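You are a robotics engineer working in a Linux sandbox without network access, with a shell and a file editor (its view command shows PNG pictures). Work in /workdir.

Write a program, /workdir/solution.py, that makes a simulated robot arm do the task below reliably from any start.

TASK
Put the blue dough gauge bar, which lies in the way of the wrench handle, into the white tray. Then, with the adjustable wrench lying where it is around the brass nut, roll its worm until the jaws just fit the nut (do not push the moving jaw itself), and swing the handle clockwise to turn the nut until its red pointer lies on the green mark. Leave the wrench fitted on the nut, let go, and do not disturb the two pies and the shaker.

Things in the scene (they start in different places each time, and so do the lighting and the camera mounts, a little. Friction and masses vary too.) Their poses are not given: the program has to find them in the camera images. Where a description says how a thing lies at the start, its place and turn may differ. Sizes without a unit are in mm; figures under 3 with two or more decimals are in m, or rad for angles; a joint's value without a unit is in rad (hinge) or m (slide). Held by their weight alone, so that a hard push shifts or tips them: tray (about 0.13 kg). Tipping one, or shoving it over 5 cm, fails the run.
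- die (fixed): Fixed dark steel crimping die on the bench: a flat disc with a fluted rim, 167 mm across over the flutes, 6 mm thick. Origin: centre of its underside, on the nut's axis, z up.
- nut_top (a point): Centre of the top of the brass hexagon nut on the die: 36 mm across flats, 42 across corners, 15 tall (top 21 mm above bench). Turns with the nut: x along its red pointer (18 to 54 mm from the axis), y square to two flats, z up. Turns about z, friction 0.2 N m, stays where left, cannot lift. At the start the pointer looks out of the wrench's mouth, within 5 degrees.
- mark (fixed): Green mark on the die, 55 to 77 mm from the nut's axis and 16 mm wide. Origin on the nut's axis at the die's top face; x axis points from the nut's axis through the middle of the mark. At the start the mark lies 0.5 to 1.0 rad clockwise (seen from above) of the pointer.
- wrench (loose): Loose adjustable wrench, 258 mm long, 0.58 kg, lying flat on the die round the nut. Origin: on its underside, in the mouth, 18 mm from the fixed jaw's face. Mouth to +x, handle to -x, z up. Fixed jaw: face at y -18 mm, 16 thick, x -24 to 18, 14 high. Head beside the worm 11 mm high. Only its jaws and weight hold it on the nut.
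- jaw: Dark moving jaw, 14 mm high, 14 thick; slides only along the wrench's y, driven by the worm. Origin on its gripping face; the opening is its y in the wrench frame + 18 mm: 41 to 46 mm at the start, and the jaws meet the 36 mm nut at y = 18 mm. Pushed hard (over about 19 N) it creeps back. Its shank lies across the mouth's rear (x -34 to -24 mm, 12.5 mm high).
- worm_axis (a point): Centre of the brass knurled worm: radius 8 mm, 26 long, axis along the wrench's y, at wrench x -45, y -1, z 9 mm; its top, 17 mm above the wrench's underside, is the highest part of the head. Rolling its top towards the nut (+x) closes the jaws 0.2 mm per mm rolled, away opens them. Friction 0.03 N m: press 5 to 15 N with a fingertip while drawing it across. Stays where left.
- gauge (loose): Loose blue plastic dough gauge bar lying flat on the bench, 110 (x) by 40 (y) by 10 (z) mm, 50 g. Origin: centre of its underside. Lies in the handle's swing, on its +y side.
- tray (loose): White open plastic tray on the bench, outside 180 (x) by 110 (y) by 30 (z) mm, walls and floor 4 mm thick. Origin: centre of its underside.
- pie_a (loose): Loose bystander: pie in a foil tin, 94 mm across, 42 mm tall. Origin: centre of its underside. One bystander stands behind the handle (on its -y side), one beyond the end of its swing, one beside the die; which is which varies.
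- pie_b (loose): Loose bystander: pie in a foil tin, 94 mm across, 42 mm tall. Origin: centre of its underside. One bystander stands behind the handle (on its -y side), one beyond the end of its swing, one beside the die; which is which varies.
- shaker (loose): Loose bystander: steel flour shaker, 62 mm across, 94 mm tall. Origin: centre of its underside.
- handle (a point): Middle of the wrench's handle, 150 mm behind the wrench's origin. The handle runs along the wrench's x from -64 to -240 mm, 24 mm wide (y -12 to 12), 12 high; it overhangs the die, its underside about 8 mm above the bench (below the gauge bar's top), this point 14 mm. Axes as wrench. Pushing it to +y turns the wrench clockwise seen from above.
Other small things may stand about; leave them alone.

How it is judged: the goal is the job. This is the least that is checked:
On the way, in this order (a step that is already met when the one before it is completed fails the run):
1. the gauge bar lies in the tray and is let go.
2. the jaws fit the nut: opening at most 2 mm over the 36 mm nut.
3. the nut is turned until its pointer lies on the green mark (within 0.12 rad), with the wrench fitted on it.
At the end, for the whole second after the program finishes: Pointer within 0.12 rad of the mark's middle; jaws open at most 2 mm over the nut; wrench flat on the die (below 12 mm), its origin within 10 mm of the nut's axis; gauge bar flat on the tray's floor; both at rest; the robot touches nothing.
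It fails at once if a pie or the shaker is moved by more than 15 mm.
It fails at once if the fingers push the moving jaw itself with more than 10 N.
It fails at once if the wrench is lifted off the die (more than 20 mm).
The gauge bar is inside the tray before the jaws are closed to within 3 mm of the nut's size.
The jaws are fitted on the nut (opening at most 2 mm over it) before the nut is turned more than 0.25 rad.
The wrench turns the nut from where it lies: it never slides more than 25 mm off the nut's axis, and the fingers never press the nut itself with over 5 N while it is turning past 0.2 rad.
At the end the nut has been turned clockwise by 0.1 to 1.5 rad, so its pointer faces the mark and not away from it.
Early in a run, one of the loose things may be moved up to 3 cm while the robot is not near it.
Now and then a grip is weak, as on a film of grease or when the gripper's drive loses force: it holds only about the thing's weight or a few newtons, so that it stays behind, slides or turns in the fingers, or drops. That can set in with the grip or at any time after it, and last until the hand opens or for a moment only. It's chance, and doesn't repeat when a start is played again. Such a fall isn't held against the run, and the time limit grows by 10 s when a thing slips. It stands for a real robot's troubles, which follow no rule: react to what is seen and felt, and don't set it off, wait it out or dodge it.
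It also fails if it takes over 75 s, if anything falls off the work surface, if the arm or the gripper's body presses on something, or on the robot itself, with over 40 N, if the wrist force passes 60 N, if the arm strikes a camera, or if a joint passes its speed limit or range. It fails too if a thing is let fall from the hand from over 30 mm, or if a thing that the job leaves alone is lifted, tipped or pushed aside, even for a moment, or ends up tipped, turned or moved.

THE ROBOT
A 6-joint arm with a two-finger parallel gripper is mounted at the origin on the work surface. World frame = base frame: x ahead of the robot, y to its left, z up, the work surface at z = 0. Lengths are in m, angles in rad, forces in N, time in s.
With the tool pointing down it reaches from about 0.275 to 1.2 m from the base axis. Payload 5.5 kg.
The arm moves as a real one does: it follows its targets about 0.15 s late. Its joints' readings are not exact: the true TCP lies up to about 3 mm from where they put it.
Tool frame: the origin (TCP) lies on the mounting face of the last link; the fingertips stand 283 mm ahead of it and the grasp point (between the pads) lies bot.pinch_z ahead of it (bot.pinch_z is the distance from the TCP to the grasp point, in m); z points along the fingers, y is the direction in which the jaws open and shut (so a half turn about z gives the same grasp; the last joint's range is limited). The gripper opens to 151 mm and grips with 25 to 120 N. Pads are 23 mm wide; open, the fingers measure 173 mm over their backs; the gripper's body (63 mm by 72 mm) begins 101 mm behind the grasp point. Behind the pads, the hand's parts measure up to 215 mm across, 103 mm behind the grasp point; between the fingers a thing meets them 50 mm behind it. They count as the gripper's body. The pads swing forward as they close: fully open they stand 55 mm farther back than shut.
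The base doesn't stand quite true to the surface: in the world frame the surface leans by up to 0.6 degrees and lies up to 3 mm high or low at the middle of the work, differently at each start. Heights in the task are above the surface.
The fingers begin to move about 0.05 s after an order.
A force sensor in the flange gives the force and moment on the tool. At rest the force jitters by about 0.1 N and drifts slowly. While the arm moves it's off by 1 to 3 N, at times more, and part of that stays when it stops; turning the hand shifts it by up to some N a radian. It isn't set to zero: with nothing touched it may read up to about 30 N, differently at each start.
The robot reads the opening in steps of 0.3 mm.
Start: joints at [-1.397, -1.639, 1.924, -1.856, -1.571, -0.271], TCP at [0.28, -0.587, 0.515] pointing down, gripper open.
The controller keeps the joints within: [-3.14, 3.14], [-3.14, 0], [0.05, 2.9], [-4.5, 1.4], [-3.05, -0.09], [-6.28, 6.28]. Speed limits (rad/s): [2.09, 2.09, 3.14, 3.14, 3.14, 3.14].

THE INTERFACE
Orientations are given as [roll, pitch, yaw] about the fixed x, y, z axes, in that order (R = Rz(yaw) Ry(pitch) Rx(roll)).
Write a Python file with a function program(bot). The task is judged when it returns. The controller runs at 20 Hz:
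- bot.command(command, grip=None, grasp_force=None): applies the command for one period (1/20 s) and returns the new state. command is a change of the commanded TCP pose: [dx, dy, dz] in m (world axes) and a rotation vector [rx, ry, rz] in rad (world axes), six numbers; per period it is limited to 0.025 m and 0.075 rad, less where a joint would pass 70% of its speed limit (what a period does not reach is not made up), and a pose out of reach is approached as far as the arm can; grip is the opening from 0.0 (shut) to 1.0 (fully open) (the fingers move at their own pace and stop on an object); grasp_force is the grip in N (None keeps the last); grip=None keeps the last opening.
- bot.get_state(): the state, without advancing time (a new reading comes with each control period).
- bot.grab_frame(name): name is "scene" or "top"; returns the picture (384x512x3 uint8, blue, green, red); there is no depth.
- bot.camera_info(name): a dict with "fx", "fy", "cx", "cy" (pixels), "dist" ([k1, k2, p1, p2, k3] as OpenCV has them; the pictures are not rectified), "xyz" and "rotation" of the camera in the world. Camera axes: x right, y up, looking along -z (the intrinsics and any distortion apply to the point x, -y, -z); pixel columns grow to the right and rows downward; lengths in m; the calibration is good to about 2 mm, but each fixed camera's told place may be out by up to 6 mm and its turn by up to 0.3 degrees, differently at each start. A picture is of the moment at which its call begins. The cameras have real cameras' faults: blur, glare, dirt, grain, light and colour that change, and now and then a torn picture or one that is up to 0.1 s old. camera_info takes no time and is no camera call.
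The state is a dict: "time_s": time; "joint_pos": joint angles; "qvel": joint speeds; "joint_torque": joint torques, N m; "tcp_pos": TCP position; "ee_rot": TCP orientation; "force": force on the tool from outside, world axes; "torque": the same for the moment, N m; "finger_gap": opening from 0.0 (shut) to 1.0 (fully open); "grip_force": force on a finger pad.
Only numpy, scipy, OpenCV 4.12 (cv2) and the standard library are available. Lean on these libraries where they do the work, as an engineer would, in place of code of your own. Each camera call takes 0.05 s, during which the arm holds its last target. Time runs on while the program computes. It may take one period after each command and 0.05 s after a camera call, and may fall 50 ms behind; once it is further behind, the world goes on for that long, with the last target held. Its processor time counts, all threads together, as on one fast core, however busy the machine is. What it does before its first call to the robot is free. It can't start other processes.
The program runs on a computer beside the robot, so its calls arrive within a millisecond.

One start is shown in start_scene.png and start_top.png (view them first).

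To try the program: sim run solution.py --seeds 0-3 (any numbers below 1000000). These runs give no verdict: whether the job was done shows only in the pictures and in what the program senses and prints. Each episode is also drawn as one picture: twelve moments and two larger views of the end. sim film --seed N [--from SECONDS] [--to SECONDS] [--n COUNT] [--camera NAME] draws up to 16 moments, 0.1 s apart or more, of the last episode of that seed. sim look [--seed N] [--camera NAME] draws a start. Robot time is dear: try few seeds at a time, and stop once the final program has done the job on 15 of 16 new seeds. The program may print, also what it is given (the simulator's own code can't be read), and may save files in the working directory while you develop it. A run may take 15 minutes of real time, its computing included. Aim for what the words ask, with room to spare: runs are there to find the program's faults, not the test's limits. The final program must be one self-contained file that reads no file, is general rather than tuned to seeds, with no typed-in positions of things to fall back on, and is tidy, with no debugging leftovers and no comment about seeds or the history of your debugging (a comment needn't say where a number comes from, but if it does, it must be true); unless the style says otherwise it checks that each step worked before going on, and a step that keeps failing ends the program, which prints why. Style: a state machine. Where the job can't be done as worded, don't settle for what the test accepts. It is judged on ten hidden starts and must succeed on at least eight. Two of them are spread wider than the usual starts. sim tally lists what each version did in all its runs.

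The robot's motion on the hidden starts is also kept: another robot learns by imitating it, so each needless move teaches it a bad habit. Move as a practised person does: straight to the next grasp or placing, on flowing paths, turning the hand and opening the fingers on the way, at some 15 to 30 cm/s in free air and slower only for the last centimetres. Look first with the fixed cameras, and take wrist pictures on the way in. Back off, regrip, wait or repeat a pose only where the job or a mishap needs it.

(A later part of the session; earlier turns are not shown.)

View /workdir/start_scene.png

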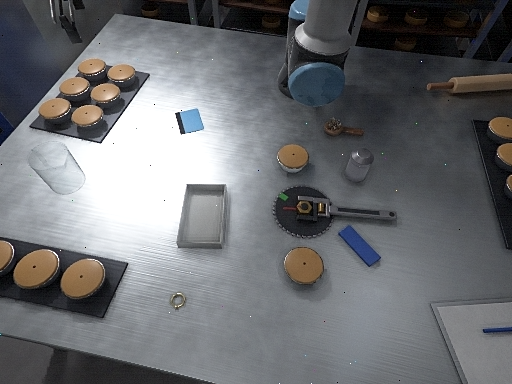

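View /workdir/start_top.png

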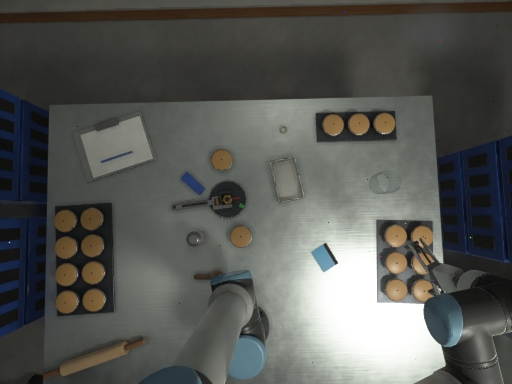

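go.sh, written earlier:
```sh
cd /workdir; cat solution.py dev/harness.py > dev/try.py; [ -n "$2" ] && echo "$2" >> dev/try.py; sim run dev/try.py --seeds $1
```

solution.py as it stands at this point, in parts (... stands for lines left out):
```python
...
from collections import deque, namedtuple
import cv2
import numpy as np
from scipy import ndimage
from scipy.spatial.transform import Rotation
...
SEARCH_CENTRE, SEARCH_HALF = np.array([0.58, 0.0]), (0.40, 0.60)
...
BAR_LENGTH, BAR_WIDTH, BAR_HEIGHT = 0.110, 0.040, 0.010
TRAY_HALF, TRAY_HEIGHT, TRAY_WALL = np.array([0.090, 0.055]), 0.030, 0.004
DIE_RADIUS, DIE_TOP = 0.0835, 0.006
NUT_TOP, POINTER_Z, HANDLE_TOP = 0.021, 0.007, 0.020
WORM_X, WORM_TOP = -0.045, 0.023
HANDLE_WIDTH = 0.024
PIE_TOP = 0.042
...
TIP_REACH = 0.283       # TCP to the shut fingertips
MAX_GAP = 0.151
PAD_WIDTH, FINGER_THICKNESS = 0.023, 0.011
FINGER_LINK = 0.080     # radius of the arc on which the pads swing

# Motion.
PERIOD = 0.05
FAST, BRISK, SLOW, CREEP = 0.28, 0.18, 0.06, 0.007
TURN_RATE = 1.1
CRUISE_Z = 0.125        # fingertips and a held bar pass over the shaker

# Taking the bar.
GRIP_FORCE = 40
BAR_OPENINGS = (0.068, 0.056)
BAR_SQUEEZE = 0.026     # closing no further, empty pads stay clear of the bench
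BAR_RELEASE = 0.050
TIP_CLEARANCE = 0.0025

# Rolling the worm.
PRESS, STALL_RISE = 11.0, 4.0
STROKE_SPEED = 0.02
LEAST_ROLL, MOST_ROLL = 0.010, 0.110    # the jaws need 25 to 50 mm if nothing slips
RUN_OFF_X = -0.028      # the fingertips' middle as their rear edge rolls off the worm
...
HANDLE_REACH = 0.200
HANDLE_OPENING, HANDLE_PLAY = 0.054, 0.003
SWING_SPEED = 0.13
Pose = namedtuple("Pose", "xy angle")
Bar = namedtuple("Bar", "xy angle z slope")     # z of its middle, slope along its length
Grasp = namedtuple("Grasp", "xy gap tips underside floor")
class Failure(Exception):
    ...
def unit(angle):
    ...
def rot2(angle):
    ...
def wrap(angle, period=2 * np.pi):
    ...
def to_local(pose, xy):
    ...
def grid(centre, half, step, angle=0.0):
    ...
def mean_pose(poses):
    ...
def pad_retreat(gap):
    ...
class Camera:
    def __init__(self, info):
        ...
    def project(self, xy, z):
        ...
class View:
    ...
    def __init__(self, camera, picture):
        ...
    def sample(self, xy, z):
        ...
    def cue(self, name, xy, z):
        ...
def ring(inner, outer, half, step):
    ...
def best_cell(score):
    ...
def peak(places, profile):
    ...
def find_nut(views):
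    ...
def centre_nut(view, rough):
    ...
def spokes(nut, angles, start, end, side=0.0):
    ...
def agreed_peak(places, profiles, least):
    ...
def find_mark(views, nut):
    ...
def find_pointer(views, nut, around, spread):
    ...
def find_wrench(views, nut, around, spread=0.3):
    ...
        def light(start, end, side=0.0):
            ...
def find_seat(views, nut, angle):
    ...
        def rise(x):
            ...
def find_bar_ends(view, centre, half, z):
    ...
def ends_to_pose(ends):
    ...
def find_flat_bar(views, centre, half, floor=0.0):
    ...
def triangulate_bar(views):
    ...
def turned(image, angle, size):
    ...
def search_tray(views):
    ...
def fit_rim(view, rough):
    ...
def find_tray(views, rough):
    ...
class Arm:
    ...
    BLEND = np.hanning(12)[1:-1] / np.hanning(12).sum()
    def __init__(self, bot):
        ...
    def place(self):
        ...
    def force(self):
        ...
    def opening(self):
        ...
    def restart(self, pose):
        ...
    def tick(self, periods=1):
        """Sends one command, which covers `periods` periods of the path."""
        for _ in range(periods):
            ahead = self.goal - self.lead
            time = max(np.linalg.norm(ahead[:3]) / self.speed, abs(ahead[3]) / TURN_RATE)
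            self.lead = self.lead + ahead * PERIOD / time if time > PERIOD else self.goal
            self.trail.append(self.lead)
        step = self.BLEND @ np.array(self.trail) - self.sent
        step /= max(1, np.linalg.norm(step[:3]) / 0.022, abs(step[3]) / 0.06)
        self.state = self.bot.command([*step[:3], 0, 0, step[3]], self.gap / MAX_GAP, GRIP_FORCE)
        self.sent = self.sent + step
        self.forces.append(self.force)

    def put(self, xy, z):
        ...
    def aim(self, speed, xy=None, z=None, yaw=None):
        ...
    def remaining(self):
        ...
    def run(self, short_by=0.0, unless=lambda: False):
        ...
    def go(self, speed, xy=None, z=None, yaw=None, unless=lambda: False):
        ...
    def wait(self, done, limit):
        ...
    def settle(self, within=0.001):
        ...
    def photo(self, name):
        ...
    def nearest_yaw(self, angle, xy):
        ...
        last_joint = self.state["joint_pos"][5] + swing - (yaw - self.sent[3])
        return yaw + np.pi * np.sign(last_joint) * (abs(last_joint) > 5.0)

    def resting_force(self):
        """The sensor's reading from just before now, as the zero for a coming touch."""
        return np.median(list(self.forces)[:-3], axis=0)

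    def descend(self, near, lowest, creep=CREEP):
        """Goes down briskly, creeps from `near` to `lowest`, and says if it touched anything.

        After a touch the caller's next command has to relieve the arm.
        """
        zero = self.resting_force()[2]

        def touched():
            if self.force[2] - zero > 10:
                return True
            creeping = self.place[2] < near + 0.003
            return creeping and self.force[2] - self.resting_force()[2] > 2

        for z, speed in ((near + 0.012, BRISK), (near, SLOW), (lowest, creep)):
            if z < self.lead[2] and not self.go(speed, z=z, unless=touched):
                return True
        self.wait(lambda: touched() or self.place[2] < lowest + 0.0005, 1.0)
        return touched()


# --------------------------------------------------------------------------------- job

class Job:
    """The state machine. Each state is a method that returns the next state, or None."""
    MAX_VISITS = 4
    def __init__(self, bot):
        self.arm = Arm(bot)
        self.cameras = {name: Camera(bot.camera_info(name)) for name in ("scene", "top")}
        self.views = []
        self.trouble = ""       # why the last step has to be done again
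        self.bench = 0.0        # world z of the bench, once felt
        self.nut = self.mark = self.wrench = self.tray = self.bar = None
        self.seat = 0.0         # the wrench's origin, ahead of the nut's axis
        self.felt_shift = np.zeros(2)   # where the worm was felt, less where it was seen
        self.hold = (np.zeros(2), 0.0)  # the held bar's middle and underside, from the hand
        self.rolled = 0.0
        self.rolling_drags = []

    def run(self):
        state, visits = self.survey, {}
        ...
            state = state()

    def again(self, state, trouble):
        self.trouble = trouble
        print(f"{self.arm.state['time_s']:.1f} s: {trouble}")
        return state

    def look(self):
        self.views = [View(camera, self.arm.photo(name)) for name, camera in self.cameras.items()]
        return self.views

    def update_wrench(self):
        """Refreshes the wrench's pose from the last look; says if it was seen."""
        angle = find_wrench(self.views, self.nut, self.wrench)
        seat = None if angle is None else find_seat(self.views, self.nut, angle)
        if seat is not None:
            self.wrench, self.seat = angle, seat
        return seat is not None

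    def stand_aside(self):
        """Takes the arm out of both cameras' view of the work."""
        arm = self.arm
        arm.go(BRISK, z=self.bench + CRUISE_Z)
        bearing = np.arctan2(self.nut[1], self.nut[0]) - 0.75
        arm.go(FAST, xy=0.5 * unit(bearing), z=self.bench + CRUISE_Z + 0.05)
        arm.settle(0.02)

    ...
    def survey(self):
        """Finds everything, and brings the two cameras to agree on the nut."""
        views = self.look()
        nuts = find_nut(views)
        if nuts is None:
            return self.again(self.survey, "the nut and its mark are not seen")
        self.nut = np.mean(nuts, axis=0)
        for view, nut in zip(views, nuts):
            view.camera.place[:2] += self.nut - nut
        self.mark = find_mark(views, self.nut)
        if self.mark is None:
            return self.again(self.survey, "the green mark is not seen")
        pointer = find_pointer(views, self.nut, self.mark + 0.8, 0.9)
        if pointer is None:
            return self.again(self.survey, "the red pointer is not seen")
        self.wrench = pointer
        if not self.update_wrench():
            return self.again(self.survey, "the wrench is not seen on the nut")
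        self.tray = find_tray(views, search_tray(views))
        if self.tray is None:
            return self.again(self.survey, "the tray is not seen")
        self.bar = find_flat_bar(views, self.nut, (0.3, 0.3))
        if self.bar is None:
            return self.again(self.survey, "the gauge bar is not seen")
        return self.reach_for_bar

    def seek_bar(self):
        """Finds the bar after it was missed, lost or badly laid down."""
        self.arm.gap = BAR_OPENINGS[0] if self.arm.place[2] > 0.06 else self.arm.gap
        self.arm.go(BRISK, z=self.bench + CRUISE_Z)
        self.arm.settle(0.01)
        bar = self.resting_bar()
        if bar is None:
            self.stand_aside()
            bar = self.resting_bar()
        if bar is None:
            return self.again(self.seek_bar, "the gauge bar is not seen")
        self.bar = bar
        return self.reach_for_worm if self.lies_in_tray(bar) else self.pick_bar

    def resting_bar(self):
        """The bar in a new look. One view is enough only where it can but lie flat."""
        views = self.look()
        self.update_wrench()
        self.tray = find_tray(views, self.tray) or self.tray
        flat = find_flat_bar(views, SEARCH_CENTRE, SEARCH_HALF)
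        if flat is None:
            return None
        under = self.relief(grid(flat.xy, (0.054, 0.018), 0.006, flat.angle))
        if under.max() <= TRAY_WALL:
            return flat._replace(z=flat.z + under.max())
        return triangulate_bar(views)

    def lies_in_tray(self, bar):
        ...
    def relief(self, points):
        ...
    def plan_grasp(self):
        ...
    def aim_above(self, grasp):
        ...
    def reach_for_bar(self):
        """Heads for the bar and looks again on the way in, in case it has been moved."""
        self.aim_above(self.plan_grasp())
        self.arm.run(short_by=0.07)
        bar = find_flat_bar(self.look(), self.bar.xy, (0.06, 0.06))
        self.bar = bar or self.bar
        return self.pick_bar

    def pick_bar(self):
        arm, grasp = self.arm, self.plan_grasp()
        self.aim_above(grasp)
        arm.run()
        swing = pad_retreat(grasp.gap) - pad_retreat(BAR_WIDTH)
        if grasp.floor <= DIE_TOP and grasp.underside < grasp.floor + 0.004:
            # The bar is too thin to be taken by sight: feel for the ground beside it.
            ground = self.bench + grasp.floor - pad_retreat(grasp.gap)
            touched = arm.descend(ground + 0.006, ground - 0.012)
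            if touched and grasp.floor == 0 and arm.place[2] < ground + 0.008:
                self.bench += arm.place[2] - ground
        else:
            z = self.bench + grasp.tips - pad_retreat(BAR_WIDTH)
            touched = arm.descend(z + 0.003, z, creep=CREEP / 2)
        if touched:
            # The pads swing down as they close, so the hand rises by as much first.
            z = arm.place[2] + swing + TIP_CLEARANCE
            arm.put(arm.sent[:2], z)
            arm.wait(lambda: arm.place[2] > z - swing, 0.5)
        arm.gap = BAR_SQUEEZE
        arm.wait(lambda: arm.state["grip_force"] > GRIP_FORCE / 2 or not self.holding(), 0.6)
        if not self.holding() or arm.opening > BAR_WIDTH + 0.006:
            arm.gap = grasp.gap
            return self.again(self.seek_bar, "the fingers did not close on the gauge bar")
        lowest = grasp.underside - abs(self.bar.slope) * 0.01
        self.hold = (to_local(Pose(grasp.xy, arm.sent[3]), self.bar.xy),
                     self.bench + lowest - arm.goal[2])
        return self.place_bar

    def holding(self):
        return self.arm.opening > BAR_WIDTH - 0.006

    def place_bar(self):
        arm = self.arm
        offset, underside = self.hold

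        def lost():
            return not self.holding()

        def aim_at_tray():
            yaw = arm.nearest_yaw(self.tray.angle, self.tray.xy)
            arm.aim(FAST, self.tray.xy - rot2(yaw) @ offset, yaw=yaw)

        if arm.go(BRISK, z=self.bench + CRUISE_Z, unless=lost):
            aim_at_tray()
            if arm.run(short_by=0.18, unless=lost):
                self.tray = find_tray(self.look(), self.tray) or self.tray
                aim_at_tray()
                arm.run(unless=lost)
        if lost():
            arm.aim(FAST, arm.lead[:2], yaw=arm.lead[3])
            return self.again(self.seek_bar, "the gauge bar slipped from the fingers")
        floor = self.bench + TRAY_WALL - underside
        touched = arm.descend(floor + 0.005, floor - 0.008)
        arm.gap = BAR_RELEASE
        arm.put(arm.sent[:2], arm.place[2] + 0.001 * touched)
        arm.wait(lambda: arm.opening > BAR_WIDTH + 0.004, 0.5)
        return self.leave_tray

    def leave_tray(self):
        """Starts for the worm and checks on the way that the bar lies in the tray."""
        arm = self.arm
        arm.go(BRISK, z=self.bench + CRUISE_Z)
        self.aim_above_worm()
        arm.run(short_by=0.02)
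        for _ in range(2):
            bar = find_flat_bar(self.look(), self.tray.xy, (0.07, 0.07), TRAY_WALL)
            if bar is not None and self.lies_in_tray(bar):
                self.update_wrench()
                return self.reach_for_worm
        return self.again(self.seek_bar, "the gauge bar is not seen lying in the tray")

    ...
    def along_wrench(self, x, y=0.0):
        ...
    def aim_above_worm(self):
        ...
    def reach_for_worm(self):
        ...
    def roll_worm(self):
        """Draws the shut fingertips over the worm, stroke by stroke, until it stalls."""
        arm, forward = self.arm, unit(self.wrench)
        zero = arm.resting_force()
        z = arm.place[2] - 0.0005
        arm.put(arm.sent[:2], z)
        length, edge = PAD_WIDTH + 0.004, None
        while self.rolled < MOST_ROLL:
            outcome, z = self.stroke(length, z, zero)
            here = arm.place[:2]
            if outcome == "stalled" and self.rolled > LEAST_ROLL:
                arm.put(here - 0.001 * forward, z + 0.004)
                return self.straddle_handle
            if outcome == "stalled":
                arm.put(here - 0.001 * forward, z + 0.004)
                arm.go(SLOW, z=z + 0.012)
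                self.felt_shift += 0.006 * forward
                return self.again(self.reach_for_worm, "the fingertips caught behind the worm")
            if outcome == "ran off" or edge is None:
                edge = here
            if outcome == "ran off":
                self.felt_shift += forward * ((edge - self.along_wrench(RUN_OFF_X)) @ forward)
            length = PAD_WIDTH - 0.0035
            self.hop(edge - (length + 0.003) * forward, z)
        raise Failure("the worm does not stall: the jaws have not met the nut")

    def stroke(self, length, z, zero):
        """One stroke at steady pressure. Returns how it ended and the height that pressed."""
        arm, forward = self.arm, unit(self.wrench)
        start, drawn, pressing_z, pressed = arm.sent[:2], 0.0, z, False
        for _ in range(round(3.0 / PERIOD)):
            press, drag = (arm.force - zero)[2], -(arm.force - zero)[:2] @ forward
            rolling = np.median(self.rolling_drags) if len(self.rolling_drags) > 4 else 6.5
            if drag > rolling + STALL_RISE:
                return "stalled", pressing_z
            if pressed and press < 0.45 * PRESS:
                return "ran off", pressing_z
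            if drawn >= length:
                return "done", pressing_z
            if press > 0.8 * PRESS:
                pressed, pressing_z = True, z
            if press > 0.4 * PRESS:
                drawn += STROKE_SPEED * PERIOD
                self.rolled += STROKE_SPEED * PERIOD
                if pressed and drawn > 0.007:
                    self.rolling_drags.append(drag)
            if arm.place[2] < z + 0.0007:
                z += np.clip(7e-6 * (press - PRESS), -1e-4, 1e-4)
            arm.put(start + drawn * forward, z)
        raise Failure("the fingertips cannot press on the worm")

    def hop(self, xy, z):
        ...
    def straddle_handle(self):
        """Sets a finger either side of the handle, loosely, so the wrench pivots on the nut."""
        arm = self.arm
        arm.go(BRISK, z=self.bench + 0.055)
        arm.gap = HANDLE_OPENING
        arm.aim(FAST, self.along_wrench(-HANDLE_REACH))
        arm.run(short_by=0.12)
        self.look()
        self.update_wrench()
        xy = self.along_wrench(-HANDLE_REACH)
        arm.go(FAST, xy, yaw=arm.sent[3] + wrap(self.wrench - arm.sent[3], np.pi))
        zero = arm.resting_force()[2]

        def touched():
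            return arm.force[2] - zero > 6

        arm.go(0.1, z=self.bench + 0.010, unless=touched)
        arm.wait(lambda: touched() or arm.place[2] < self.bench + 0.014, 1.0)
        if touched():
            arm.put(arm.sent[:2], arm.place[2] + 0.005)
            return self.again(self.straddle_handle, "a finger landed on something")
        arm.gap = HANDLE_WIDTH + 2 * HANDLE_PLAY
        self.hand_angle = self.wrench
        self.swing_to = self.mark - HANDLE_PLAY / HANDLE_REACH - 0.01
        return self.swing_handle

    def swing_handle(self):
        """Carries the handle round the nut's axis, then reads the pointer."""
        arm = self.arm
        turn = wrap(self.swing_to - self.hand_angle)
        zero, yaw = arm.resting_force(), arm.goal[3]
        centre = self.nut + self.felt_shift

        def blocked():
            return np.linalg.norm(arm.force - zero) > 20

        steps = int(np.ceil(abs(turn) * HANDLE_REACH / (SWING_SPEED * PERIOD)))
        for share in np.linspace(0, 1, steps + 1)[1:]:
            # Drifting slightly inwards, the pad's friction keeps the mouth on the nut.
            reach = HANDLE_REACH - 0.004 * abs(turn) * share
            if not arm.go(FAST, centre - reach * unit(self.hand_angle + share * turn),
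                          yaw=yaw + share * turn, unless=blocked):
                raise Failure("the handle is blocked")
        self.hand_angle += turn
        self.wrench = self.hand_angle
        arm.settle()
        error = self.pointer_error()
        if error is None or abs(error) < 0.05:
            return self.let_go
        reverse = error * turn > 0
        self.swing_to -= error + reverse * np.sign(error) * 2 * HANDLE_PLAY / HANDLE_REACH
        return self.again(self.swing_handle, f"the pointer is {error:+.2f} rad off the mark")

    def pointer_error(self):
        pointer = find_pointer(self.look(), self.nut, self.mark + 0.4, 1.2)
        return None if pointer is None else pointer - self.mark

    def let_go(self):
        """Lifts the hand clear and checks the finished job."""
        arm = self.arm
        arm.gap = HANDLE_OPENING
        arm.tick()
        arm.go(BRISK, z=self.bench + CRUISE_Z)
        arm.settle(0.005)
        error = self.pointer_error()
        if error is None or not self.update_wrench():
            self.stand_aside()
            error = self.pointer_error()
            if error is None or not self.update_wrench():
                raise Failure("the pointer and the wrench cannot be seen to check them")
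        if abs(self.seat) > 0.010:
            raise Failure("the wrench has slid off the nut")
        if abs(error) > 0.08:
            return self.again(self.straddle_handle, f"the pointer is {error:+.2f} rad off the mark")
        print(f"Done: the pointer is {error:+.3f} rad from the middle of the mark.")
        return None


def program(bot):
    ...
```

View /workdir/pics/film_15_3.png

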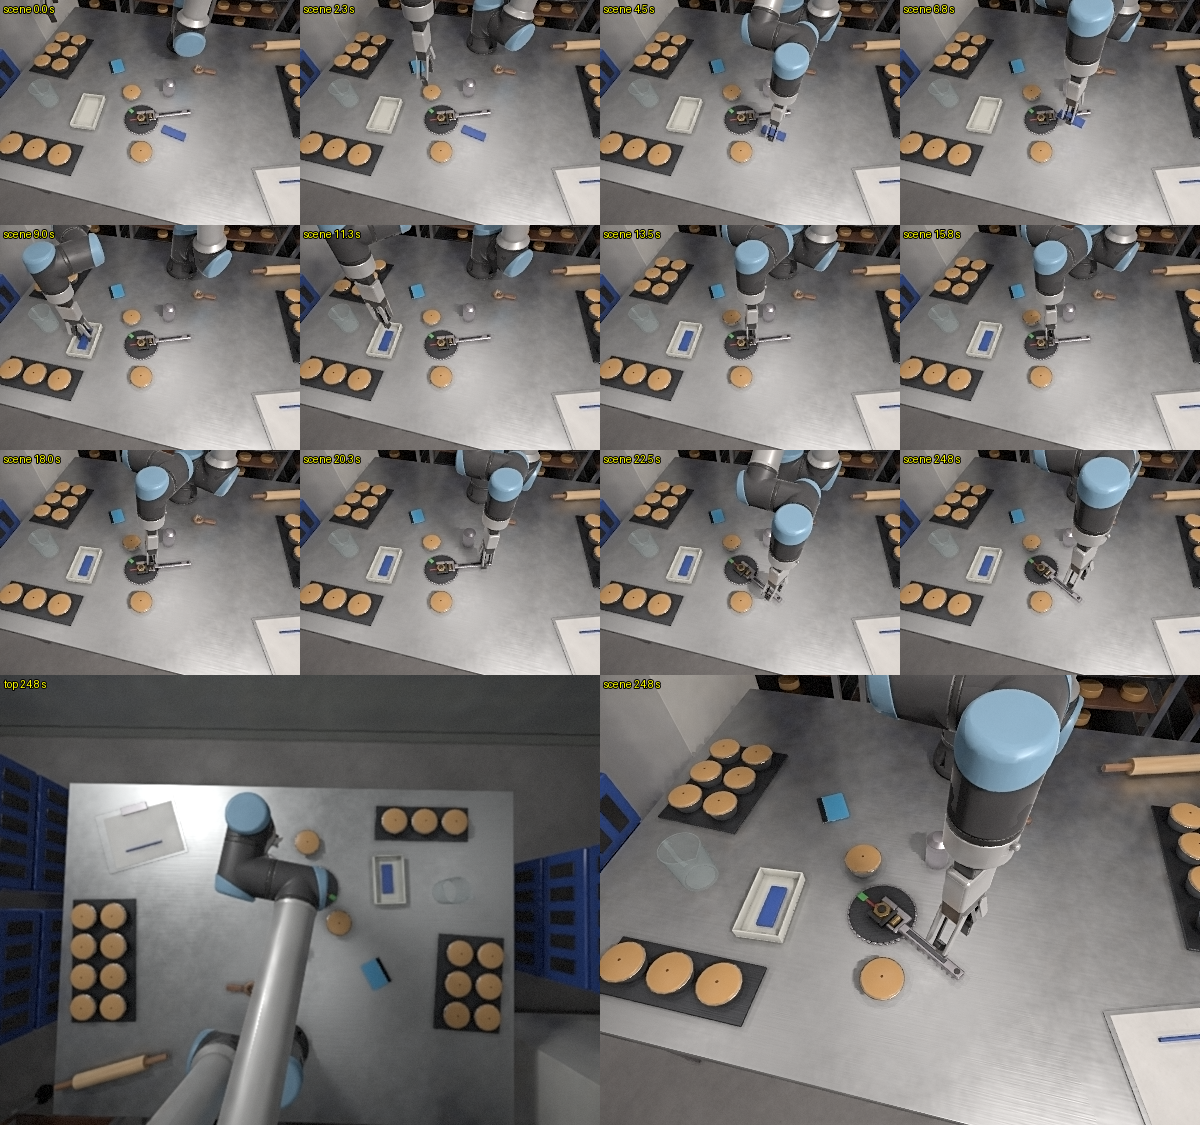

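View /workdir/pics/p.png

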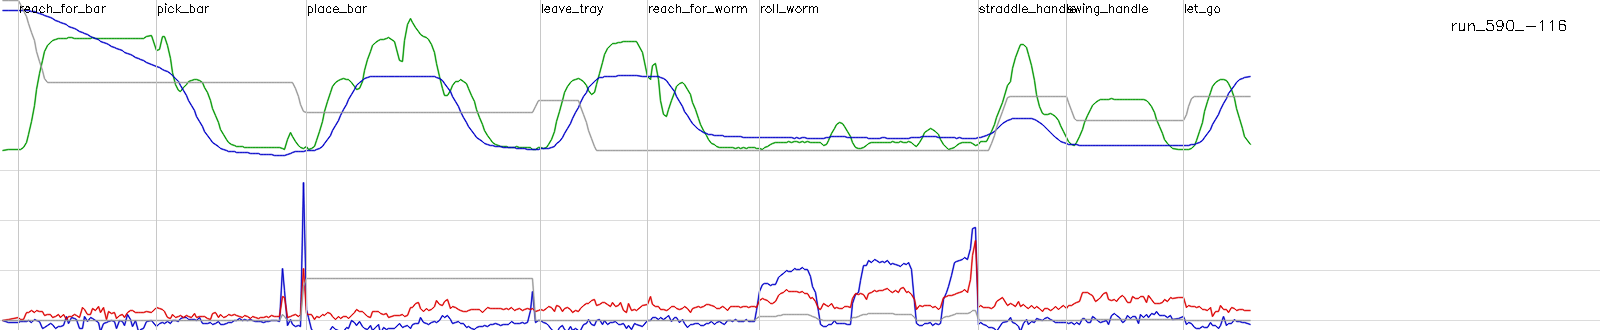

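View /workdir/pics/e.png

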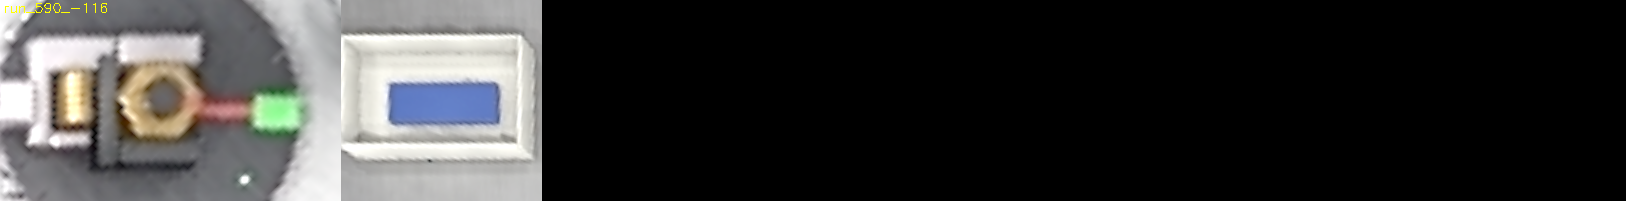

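```bash
cd /workdir; cat > dev/rows.py <<'E'
import pickle,sys,numpy as np
np.set_printoptions(suppress=True,precision=1,linewidth=200)
L=pickle.load(open('data/%s.pkl'%sys.argv[1],'rb'))['log'];f0=L[0][3]['force']
for a,b in zip(sys.argv[2::2],sys.argv[3::2]):
  for tag,p,g,s in L:
    if float(a)<=s['time_s']<=float(b): print(tag,'%.2f'%s['time_s'],'cmd z %.2f'%(p[2]*1e3),s['tcp_pos'][:2]*1e3,'z %.2f'%(s['tcp_pos'][2]*1e3-283),s['force']-f0,'gap %.1f %.1f grip %.1f'%(g*151,s['finger_gap']*151,s['grip_force']))
E
python3 dev/rows.py run_590_-116 5.1 6.1 9.7 10.3 18.0 18.6; bash dev/go.sh 0-2
```

```text
pick_bar 5.14 cmd z -9.46 [630.1  44.3] z -8.46 [ 0.2 -0.7 -0.1] gap 68.0 68.0 grip 0.0
pick_bar 5.19 cmd z -9.81 [630.1  44.3] z -8.80 [ 0.4 -0.6 -0.2] gap 68.0 68.0 grip 0.0
pick_bar 5.24 cmd z -10.16 [630.1  44.3] z -9.17 [ 0.4 -0.5 -0.3] gap 68.0 68.0 grip 0.0
pick_bar 5.29 cmd z -10.51 [630.2  44.3] z -9.40 [-4.7  0.1 10.3] gap 68.0 68.0 grip 5.6
pick_bar 5.34 cmd z -1.85 [630.2  44.3] z -9.30 [-4.5  0.4  5.8] gap 68.0 68.0 grip 3.6
pick_bar 5.39 cmd z -1.85 [630.   44.3] z -8.02 [-0.1 -0.6 -1.1] gap 68.0 68.0 grip 0.0
pick_bar 5.44 cmd z -1.85 [630.1  44.3] z -5.89 [ 0.4 -0.7  0. ] gap 68.0 68.0 grip 0.0
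pick_bar 5.49 cmd z -1.85 [630.2  44.3] z -4.18 [ 0.5 -0.8 -0.9] gap 26.0 68.0 grip 0.0
pick_bar 5.54 cmd z -1.85 [630.2  44.3] z -3.12 [ 0.7 -0.9 -1.3] gap 26.0 61.7 grip 0.0
pick_bar 5.59 cmd z -1.85 [630.2  44.3] z -2.53 [ 0.4 -0.7 -1.1] gap 26.0 53.7 grip 0.0
pick_bar 5.64 cmd z -1.85 [630.2  44.3] z -2.21 [ 0.6 -0.9 -1.3] gap 26.0 45.6 grip 0.0
pick_bar 5.69 cmd z -1.85 [630.2  44.3] z -1.97 [-10.3   0.8  27.4] gap 26.0 38.3 grip 33.0
place_bar 5.74 cmd z -1.72 [630.4  44.3] z -1.57 [ 1.2 -0.4  2.1] gap 26.0 37.6 grip 41.6
place_bar 5.79 cmd z -1.11 [630.3  44.3] z -1.55 [ 0.9 -0.6  0.5] gap 26.0 37.6 grip 41.4
place_bar 5.84 cmd z 0.43 [630.2  44.3] z -1.48 [ 0.3 -1.  -1.9] gap 26.0 37.6 grip 41.2
place_bar 5.89 cmd z 3.33 [630.1  44.3] z -1.05 [ 0.1 -0.1 -2.2] gap 26.0 37.6 grip 41.2
place_bar 5.94 cmd z 7.83 [630.   44.3] z 0.19 [ 0.5 -0.3 -2.6] gap 26.0 37.6 grip 41.2
place_bar 5.99 cmd z 13.93 [630.   44.3] z 2.44 [-0.3 -0.3 -2.6] gap 26.0 37.6 grip 41.2
place_bar 6.04 cmd z 21.39 [630.   44.3] z 5.95 [-0.2 -1.1 -2.1] gap 26.0 37.6 grip 41.2
place_bar 6.09 cmd z 29.78 [630.   44.3] z 10.78 [-0.  -0.8 -2.5] gap 26.0 37.6 grip 41.2
place_bar 9.74 cmd z 1.72 [ 628.5 -376.5] z 2.68 [-0.5 -2.2 -0.7] gap 26.0 37.6 grip 41.2
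place_bar 9.79 cmd z 1.37 [ 628.5 -376.5] z 2.31 [-0.6 -1.9 -0.6] gap 26.0 37.6 grip 41.2
place_bar 9.84 cmd z 1.02 [ 628.5 -376.5] z 2.00 [-0.5 -2.1 -0.6] gap 26.0 37.6 grip 41.2
place_bar 9.89 cmd z 0.67 [ 628.5 -376.5] z 1.64 [-0.6 -2.2 -0.4] gap 26.0 37.6 grip 41.2
place_bar 9.94 cmd z 0.32 [ 628.5 -376.5] z 1.31 [-1.  -1.9  1.9] gap 26.0 37.6 grip 41.5
place_bar 9.99 cmd z 2.31 [ 628.6 -376.5] z 1.22 [-2.1 -0.9  5.7] gap 50.0 37.6 grip 41.9
place_bar 10.04 cmd z 2.31 [ 628.5 -376.5] z 1.29 [-0.6 -1.7 -0.5] gap 50.0 43.9 grip 0.0
place_bar 10.09 cmd z 2.31 [ 628.5 -376.5] z 1.60 [-0.5 -1.9 -0.1] gap 50.0 49.5 grip 0.0
leave_tray 10.14 cmd z 2.44 [ 628.5 -376.5] z 1.88 [-0.8 -1.9 -0.1] gap 50.0 49.8 grip 0.0
leave_tray 10.19 cmd z 3.04 [ 628.5 -376.5] z 2.10 [-0.5 -1.9 -0.5] gap 50.0 49.8 grip 0.0
leave_tray 10.24 cmd z 4.59 [ 628.5 -376.5] z 2.42 [-0.  -2.4 -0.8] gap 50.0 49.8 grip 0.0
leave_tray 10.29 cmd z 7.48 [ 628.5 -376.5] z 3.06 [-0.3 -2.6 -1. ] gap 50.0 49.8 grip 0.0
roll_worm 18.04 cmd z 19.42 [572.6 -73. ] z 19.98 [-5.4  1.4 12. ] gap 0.0 0.0 grip 6.3
roll_worm 18.09 cmd z 19.43 [573.  -73.8] z 19.98 [-5.7  2.1 12.4] gap 0.0 0.0 grip 6.4
roll_worm 18.14 cmd z 19.44 [573.3 -74.8] z 19.98 [-5.4  1.1 12.2] gap 0.0 0.0 grip 6.5
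roll_worm 18.19 cmd z 19.45 [573.7 -75.6] z 19.93 [-6.5  4.8 14.4] gap 0.0 0.0 grip 7.5
roll_worm 18.24 cmd z 19.48 [574.  -76.4] z 19.89 [-8.8  9.5 18.4] gap 0.0 0.0 grip 9.5
roll_worm 18.29 cmd z 23.45 [574.2 -77. ] z 19.91 [-9.6 12.7 18.5] gap 0.0 0.0 grip 9.7
straddle_handle 18.34 cmd z 23.58 [574.1 -76.8] z 20.57 [-1.6 -1.9 -0.8] gap 0.0 0.0 grip 0.0
straddle_handle 18.39 cmd z 24.19 [574.  -76.5] z 21.61 [-1.9 -2.2 -0.6] gap 0.0 0.0 grip 0.0
straddle_handle 18.44 cmd z 25.73 [573.8 -76.2] z 22.61 [-2.2 -1.2 -1. ] gap 0.0 0.0 grip 0.0
straddle_handle 18.49 cmd z 28.54 [573.7 -75.9] z 23.66 [-1.6 -2.  -1.2] gap 0.0 0.0 grip 0.0
straddle_handle 18.54 cmd z 32.58 [573.6 -75.7] z 25.17 [-1.8 -1.6 -1.5] gap 54.0 0.0 grip 0.0
straddle_handle 18.59 cmd z 37.42 [573.6 -75.5] z 27.43 [-1.5 -1.6 -1.6] gap 54.0 6.3 grip 0.0
seed 0: ran (24.68 s, 0.13 s of it while the program computed)
  peaks (forces smoothed over 0.04 s; joint_speed as a share of its limit): {'wrist_N': 18.88, 'joint_speed': 0.47}
  printed:
    Done: the pointer is +0.002 rad from the middle of the mark.
    survey@0.0 reach_for_bar@0.3 pick_bar@3.1 place_bar@5.2 leave_tray@9.6 reach_for_worm@11.8 roll_worm@13.8 straddle_handle@18.4 swing_handle@20.1 let_go@22.0
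    bench 3.0 shift [ 0.2 -2.4] rolled 64 drag 4.6 seat 2.7 wrench-mark 0.005 drift [ 0.1  0.  -0.6] -0.0
    run_523_-18
seed 1: ran (23.08 s, 0.13 s of it while the program computed)
  peaks (forces smoothed over 0.04 s; joint_speed as a share of its limit): {'wrist_N': 22.03, 'joint_speed': 0.45}
  printed:
    Done: the pointer is +0.004 rad from the middle of the mark.
    survey@0.0 reach_for_bar@0.3 pick_bar@3.1 place_bar@5.7 leave_tray@10.0 reach_for_worm@11.8 roll_worm@13.7 straddle_handle@16.7 swing_handle@18.3 let_go@20.4
    bench -0.5 shift [ 2.7 -4.2] rolled 43 drag 4.8 seat 4.5 wrench-mark 0.001 drift [ 0.1  0.  -0.6] -0.0
    run_549_-21
seed 2: ran (24.63 s, 0.08 s of it while the program computed)
  peaks (forces smoothed over 0.04 s; joint_speed as a share of its limit): {'wrist_N': 17.23, 'joint_speed': 0.49}
  printed:
    Done: the pointer is +0.004 rad from the middle of the mark.
    survey@0.0 reach_for_bar@0.3 pick_bar@3.4 place_bar@5.8 leave_tray@10.8 reach_for_worm@13.0 roll_worm@15.0 straddle_handle@18.0 swing_handle@19.6 let_go@22.0
    bench 0.6 shift [ 0.5 -4. ] rolled 44 drag 4.8 seat 5.5 wrench-mark -0.001 drift [ 0.   0.  -0.6] 0.0
    run_533_60
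seed 0 drawn, picture: /workdir/pics/film_18_0.png
seed 1 drawn, picture: /workdir/pics/film_18_1.png
seed 2 drawn, picture: /workdir/pics/film_18_2.png
3 run
```

```bash
cd /workdir; cat > dev/ed.py <<'E'
def edit(pairs):
    s=open('/workdir/solution.py').read()
    for a,b in pairs:
        assert s.count(a)==1,(s.count(a),a)
        s=s.replace(a,b)
    open('/workdir/solution.py','w').write(s)
E
cd dev; python3 - <<'E'
from ed import edit
edit([
("GRIP_FORCE = 40","GRIP_FORCE = 28"),
("0.28, 0.18, 0.06, 0.007","0.26, 0.19, 0.06, 0.007"),
("/ 0.022, abs(step[3]) / 0.06)","/ 0.024, abs(step[3]) / 0.072)"),
('''    def descend(self, near, lowest, creep=CREEP):''','''    def descend(self, near, lowest, creep=CREEP, unless=lambda: False):'''),
('''        for z, speed in ((near + 0.012, BRISK), (near, SLOW), (lowest, creep)):
            if z < self.lead[2] and not self.go(speed, z=z, unless=touched):
                return True
        self.wait(lambda: touched() or self.place[2] < lowest + 0.0005, 1.0)
        return touched()
''','''        def stopped():
            return touched() or unless()

        for z, speed in ((near + 0.012, BRISK), (near, SLOW), (lowest, creep)):
            if z < self.lead[2] and not self.go(speed, z=z, unless=stopped):
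                break
        self.wait(lambda: stopped() or self.place[2] < lowest + 0.0005, 1.0)
        return touched()
'''),
('''    def look(self):
        self.views = [View(camera, self.arm.photo(name)) for name, camera in self.cameras.items()]
        return self.views
''','''    def look(self, names=("scene", "top")):
        self.views = [View(self.cameras[name], self.arm.photo(name)) for name in names]
        return self.views

    def glance(self):
        """A look with the scene camera alone: at work, the arm is in the top camera's way."""
        return self.look(["scene"])
'''),
('''        self.arm.run(short_by=0.07)
        bar = find_flat_bar(self.look(), self.bar.xy, (0.06, 0.06))
''','''        self.arm.run(short_by=0.03)
        bar = find_flat_bar(self.glance(), self.bar.xy, (0.06, 0.06))
'''),
("arm.descend(ground + 0.006, ground - 0.012)\n            if touched and grasp.floor == 0 and arm.place[2] < ground + 0.008:\n                self.bench += arm.place[2] - ground\n",
 "arm.descend(ground + self.bench_doubt, ground - 0.012)\n            if touched and grasp.floor == 0 and arm.place[2] < ground + self.bench_doubt:\n                self.bench += arm.place[2] - ground\n                self.bench_doubt = 0.005\n"),
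("        self.nut = self.mark =","        self.bench_doubt = 0.008\n        self.nut = self.mark ="),
('''            # The pads swing down as they close, so the hand rises by as much first.
            z = arm.place[2] + swing + TIP_CLEARANCE
            arm.put(arm.sent[:2], z)
            arm.wait(lambda: arm.place[2] > z - swing, 0.5)
''','''            # The pads swing down as they close, so the hand rises by as much.
            z = arm.place[2]
            arm.put(arm.sent[:2], z + swing + TIP_CLEARANCE)
            arm.wait(lambda: arm.place[2] > z + 0.0005, 0.5)
'''),
("self.arm.opening > BAR_WIDTH - 0.006","self.arm.opening > BAR_WIDTH - 0.007"),
('''                self.tray = find_tray(self.look(), self.tray) or self.tray
                aim_at_tray()''','''                self.update_tray(self.glance())
                aim_at_tray()'''),
('''        self.tray = find_tray(views, self.tray) or self.tray
''','''        self.update_tray(views)
'''),
('''    def stand_aside(self):''','''    def update_tray(self, views):
        """Follows the tray if it has been moved."""
        tray = find_tray(views, self.tray)
        if tray and (np.linalg.norm(tray.xy - self.tray.xy) > 0.006
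                     or abs(tray.angle - self.tray.angle) > 0.06):
            self.tray = tray

    def stand_aside(self):'''),
('''        if lost():
            arm.aim(FAST, arm.lead[:2], yaw=arm.lead[3])
            return self.again(self.seek_bar, "the gauge bar slipped from the fingers")
        floor = self.bench + TRAY_WALL - underside
        touched = arm.descend(floor + 0.005, floor - 0.008)
''','''        floor = self.bench + TRAY_WALL - underside
        touched = not lost() and arm.descend(floor + 0.008, floor - 0.008, 0.011, unless=lost)
        if lost():
            if arm.sent[2] < arm.place[2] - 0.001:
                arm.put(arm.sent[:2], arm.place[2] + 0.005)
            arm.aim(FAST, arm.lead[:2], yaw=arm.lead[3])
            return self.again(self.seek_bar, "the gauge bar slipped from the fingers")
'''),
('''        arm.run(short_by=0.02)
        for _ in range(2):
            bar = find_flat_bar(self.look(), self.tray.xy, (0.07, 0.07), TRAY_WALL)
            if bar is not None and self.lies_in_tray(bar):
                self.update_wrench()
                return self.reach_for_worm
''','''        arm.run(short_by=0.03)
        self.glance()
        self.update_wrench()
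        bar = (find_flat_bar(self.views, self.tray.xy, (0.07, 0.07), TRAY_WALL)
               or find_flat_bar(self.look(), self.tray.xy, (0.07, 0.07), TRAY_WALL))
        if bar and self.lies_in_tray(bar):
            return self.reach_for_worm
'''),
('''        self.arm.gap = BAR_OPENINGS[0] if self.arm.place[2] > 0.06 else self.arm.gap
        self.arm.go(BRISK, z=self.bench + CRUISE_Z)
        self.arm.settle(0.01)
        bar = self.resting_bar()
        if bar is None:
            self.stand_aside()
            bar = self.resting_bar()
''','''        self.arm.gap = max(self.arm.gap, BAR_RELEASE)
        self.arm.go(BRISK, z=self.bench + CRUISE_Z)
        self.arm.settle(0.005)
        bar = self.resting_bar()
        if bar is None:
            self.stand_aside()
            bar = self.resting_bar()
            self.update_wrench()
'''),
('''        views = self.look()
        self.update_wrench()
        self.update_tray(views)
''','''        views = self.look()
        self.update_tray(views)
'''),
('''            if outcome == "stalled" and self.rolled > LEAST_ROLL:
                arm.put(here - 0.001 * forward, z + 0.004)
                return self.straddle_handle
            if outcome == "stalled":
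                arm.put(here - 0.001 * forward, z + 0.004)
                arm.go(SLOW, z=z + 0.012)
                self.felt_shift += 0.006 * forward
                return self.again(self.reach_for_worm, "the fingertips caught behind the worm")
            if outcome == "ran off" or edge is None:
                edge = here
            if outcome == "ran off":
                self.felt_shift += forward * ((edge - self.along_wrench(RUN_OFF_X)) @ forward)
''','''            if outcome == "ran off":
                self.felt_shift += forward * ((here - self.along_wrench(RUN_OFF_X)) @ forward)
            if outcome == "stalled" or self.rolled < 0.004:
                arm.put(here - 0.001 * forward, z + 0.004)
                if self.rolled > LEAST_ROLL:
                    return self.straddle_handle
                if outcome == "stalled":
                    self.felt_shift += 0.007 * forward
                arm.go(SLOW, z=z + 0.014)
                return self.again(self.reach_for_worm, "the fingertips came down off the worm")
            if outcome == "ran off" or edge is None:
                edge = here
'''),
("start, drawn, pressing_z, pressed = arm.sent[:2], 0.0, z, False","start, drawn, pressing_z, pressed = arm.sent[:2], 0.0, z, False"+" "*0),
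("            if pressed and press < 0.45 * PRESS:","            if press < 0.45 * PRESS and (pressed or z < pressing_z - 0.0005):"),
("            if arm.place[2] < z + 0.0007:","            if press > 2 or arm.place[2] < z + 0.0003:"),
('''        self.look()
        self.update_wrench()
        xy =''','''        self.glance()
        self.update_wrench()
        xy ='''),
('''        error = self.pointer_error()
        if error is None or abs(error) < 0.05:
''','''        error = self.error = self.pointer_error(self.glance())
        if error is None or abs(error) < 0.05:
'''),
('''    def pointer_error(self):
        pointer = find_pointer(self.look(), self.nut''','''    def pointer_error(self, views):
        pointer = find_pointer(views, self.nut'''),
('''        error = self.pointer_error()
        if error is None or not self.update_wrench():
            self.stand_aside()
            error = self.pointer_error()
            if error is None or not self.update_wrench():
                raise Failure("the pointer and the wrench cannot be seen to check them")
        if abs(self.seat) > 0.010:
''','''        error = self.pointer_error(self.glance())
        if error is None:
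            error = self.error
        if error is None:
            self.stand_aside()
            error = self.pointer_error(self.look())
        if error is None:
            raise Failure("the pointer cannot be seen to check it")
        if self.update_wrench() and abs(self.seat) > 0.010:
'''),
('''        self.rolling_drags = []
''','''        self.rolling_drags = []
        self.hand_angle = self.swing_to = None  # as directions of the wrench's x axis
        self.error = None       # the pointer's angle short of the mark, as last seen
'''),
('''        arm.go(BRISK, z=self.bench + 0.055)
''','''        arm.go(BRISK, z=max(arm.goal[2], self.bench + 0.055))
'''),
])
E
cd ..; bash dev/go.sh 4-7 "DROP_AT=lambda j: j.arm.place[1]<j.nut[1]+[.13,.07,.03,-.03][int(j.nut[0]*1e4)%4] and j.arm.place[2]>.05"
```

```text
seed 4: ran (28.55 s, 0.3 s of it while the program computed)
  peaks (forces smoothed over 0.04 s; joint_speed as a share of its limit): {'wrist_N': 18.44, 'joint_speed': 0.26}
  printed:
    8.3 s: the gauge bar slipped from the fingers
    Done: the pointer is +0.006 rad from the middle of the mark.
    survey@0.0 reach_for_bar@0.4 pick_bar@3.4 place_bar@5.9 seek_bar@8.3 pick_bar@9.1 place_bar@12.1 leave_tray@15.6 reach_for_worm@17.6 roll_worm@19.4 straddle_handle@22.3 swing_handle@23.9 let_go@26.1
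    bench 1.5 shift [ 0.3 -2.9] rolled 43 drag 5.2 seat 1.3 wrench-mark 0.013 drift [ 0.1 -0.  -2.7] 0.0
    run_575_-65
seed 5: ran (32.7 s, 0.25 s of it while the program computed)
  peaks (forces smoothed over 0.04 s; joint_speed as a share of its limit): {'wrist_N': 17.42, 'joint_speed': 0.43}
  printed:
    8.0 s: the gauge bar slipped from the fingers
    Done: the pointer is +0.021 rad from the middle of the mark.
    survey@0.0 reach_for_bar@0.3 pick_bar@3.7 place_bar@6.3 seek_bar@8.0 pick_bar@10.6 place_bar@14.6 leave_tray@19.3 reach_for_worm@21.8 roll_worm@23.8 straddle_handle@26.3 swing_handle@28.0 let_go@30.2
    bench 1.2 shift [-0.   0.2] rolled 35 drag 4.9 seat 3.1 wrench-mark 0.016 drift [ 0.1  0.  -2.7] -0.0
    run_493_101
seed 6: ran (32.76 s, 0.36 s of it while the program computed)
  peaks (forces smoothed over 0.04 s; joint_speed as a share of its limit): {'wrist_N': 17.83, 'joint_speed': 0.5}
  printed:
    7.8 s: the gauge bar slipped from the fingers
    9.2 s: the fingers did not close on the gauge bar
    10.4 s: the fingers did not close on the gauge bar
    Done: the pointer is +0.024 rad from the middle of the mark.
    survey@0.0 reach_for_bar@0.3 pick_bar@3.4 place_bar@6.1 seek_bar@7.8 pick_bar@8.6 seek_bar@9.2 pick_bar@9.7 seek_bar@10.4 pick_bar@13.4 place_bar@17.4 leave_tray@20.3 reach_for_worm@22.1 roll_worm@24.0 straddle_handle@26.6 swing_handle@28.3 let_go@30.3
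    bench 0.8 shift [ 0.4 -1.6] rolled 37 drag 5.1 seat 2.3 wrench-mark 0.005 drift [ 0.1  0.  -2.6] 0.0
    run_658_-61
seed 7: ran (33.57 s, 0.23 s of it while the program computed)
  peaks (forces smoothed over 0.04 s; joint_speed as a share of its limit): {'wrist_N': 17.29, 'joint_speed': 0.48}
  printed:
    7.8 s: the gauge bar slipped from the fingers
    Done: the pointer is +0.012 rad from the middle of the mark.
    survey@0.0 reach_for_bar@0.3 pick_bar@3.8 place_bar@6.1 seek_bar@7.8 pick_bar@10.5 place_bar@14.5 leave_tray@19.1 reach_for_worm@21.5 roll_worm@23.6 straddle_handle@27.7 swing_handle@29.4 let_go@31.1
    bench 3.4 shift [ 0.6 -3.5] rolled 54 drag 4.7 seat 3.0 wrench-mark 0.017 drift [ 0.1 -0.2 -2.7] 0.001
    run_575_75
seed 4 drawn, picture: /workdir/pics/film_22_4.png
seed 5 drawn, picture: /workdir/pics/film_22_5.png
seed 6 drawn, picture: /workdir/pics/film_22_6.png
seed 7 drawn, picture: /workdir/pics/film_22_7.png
4 run
```

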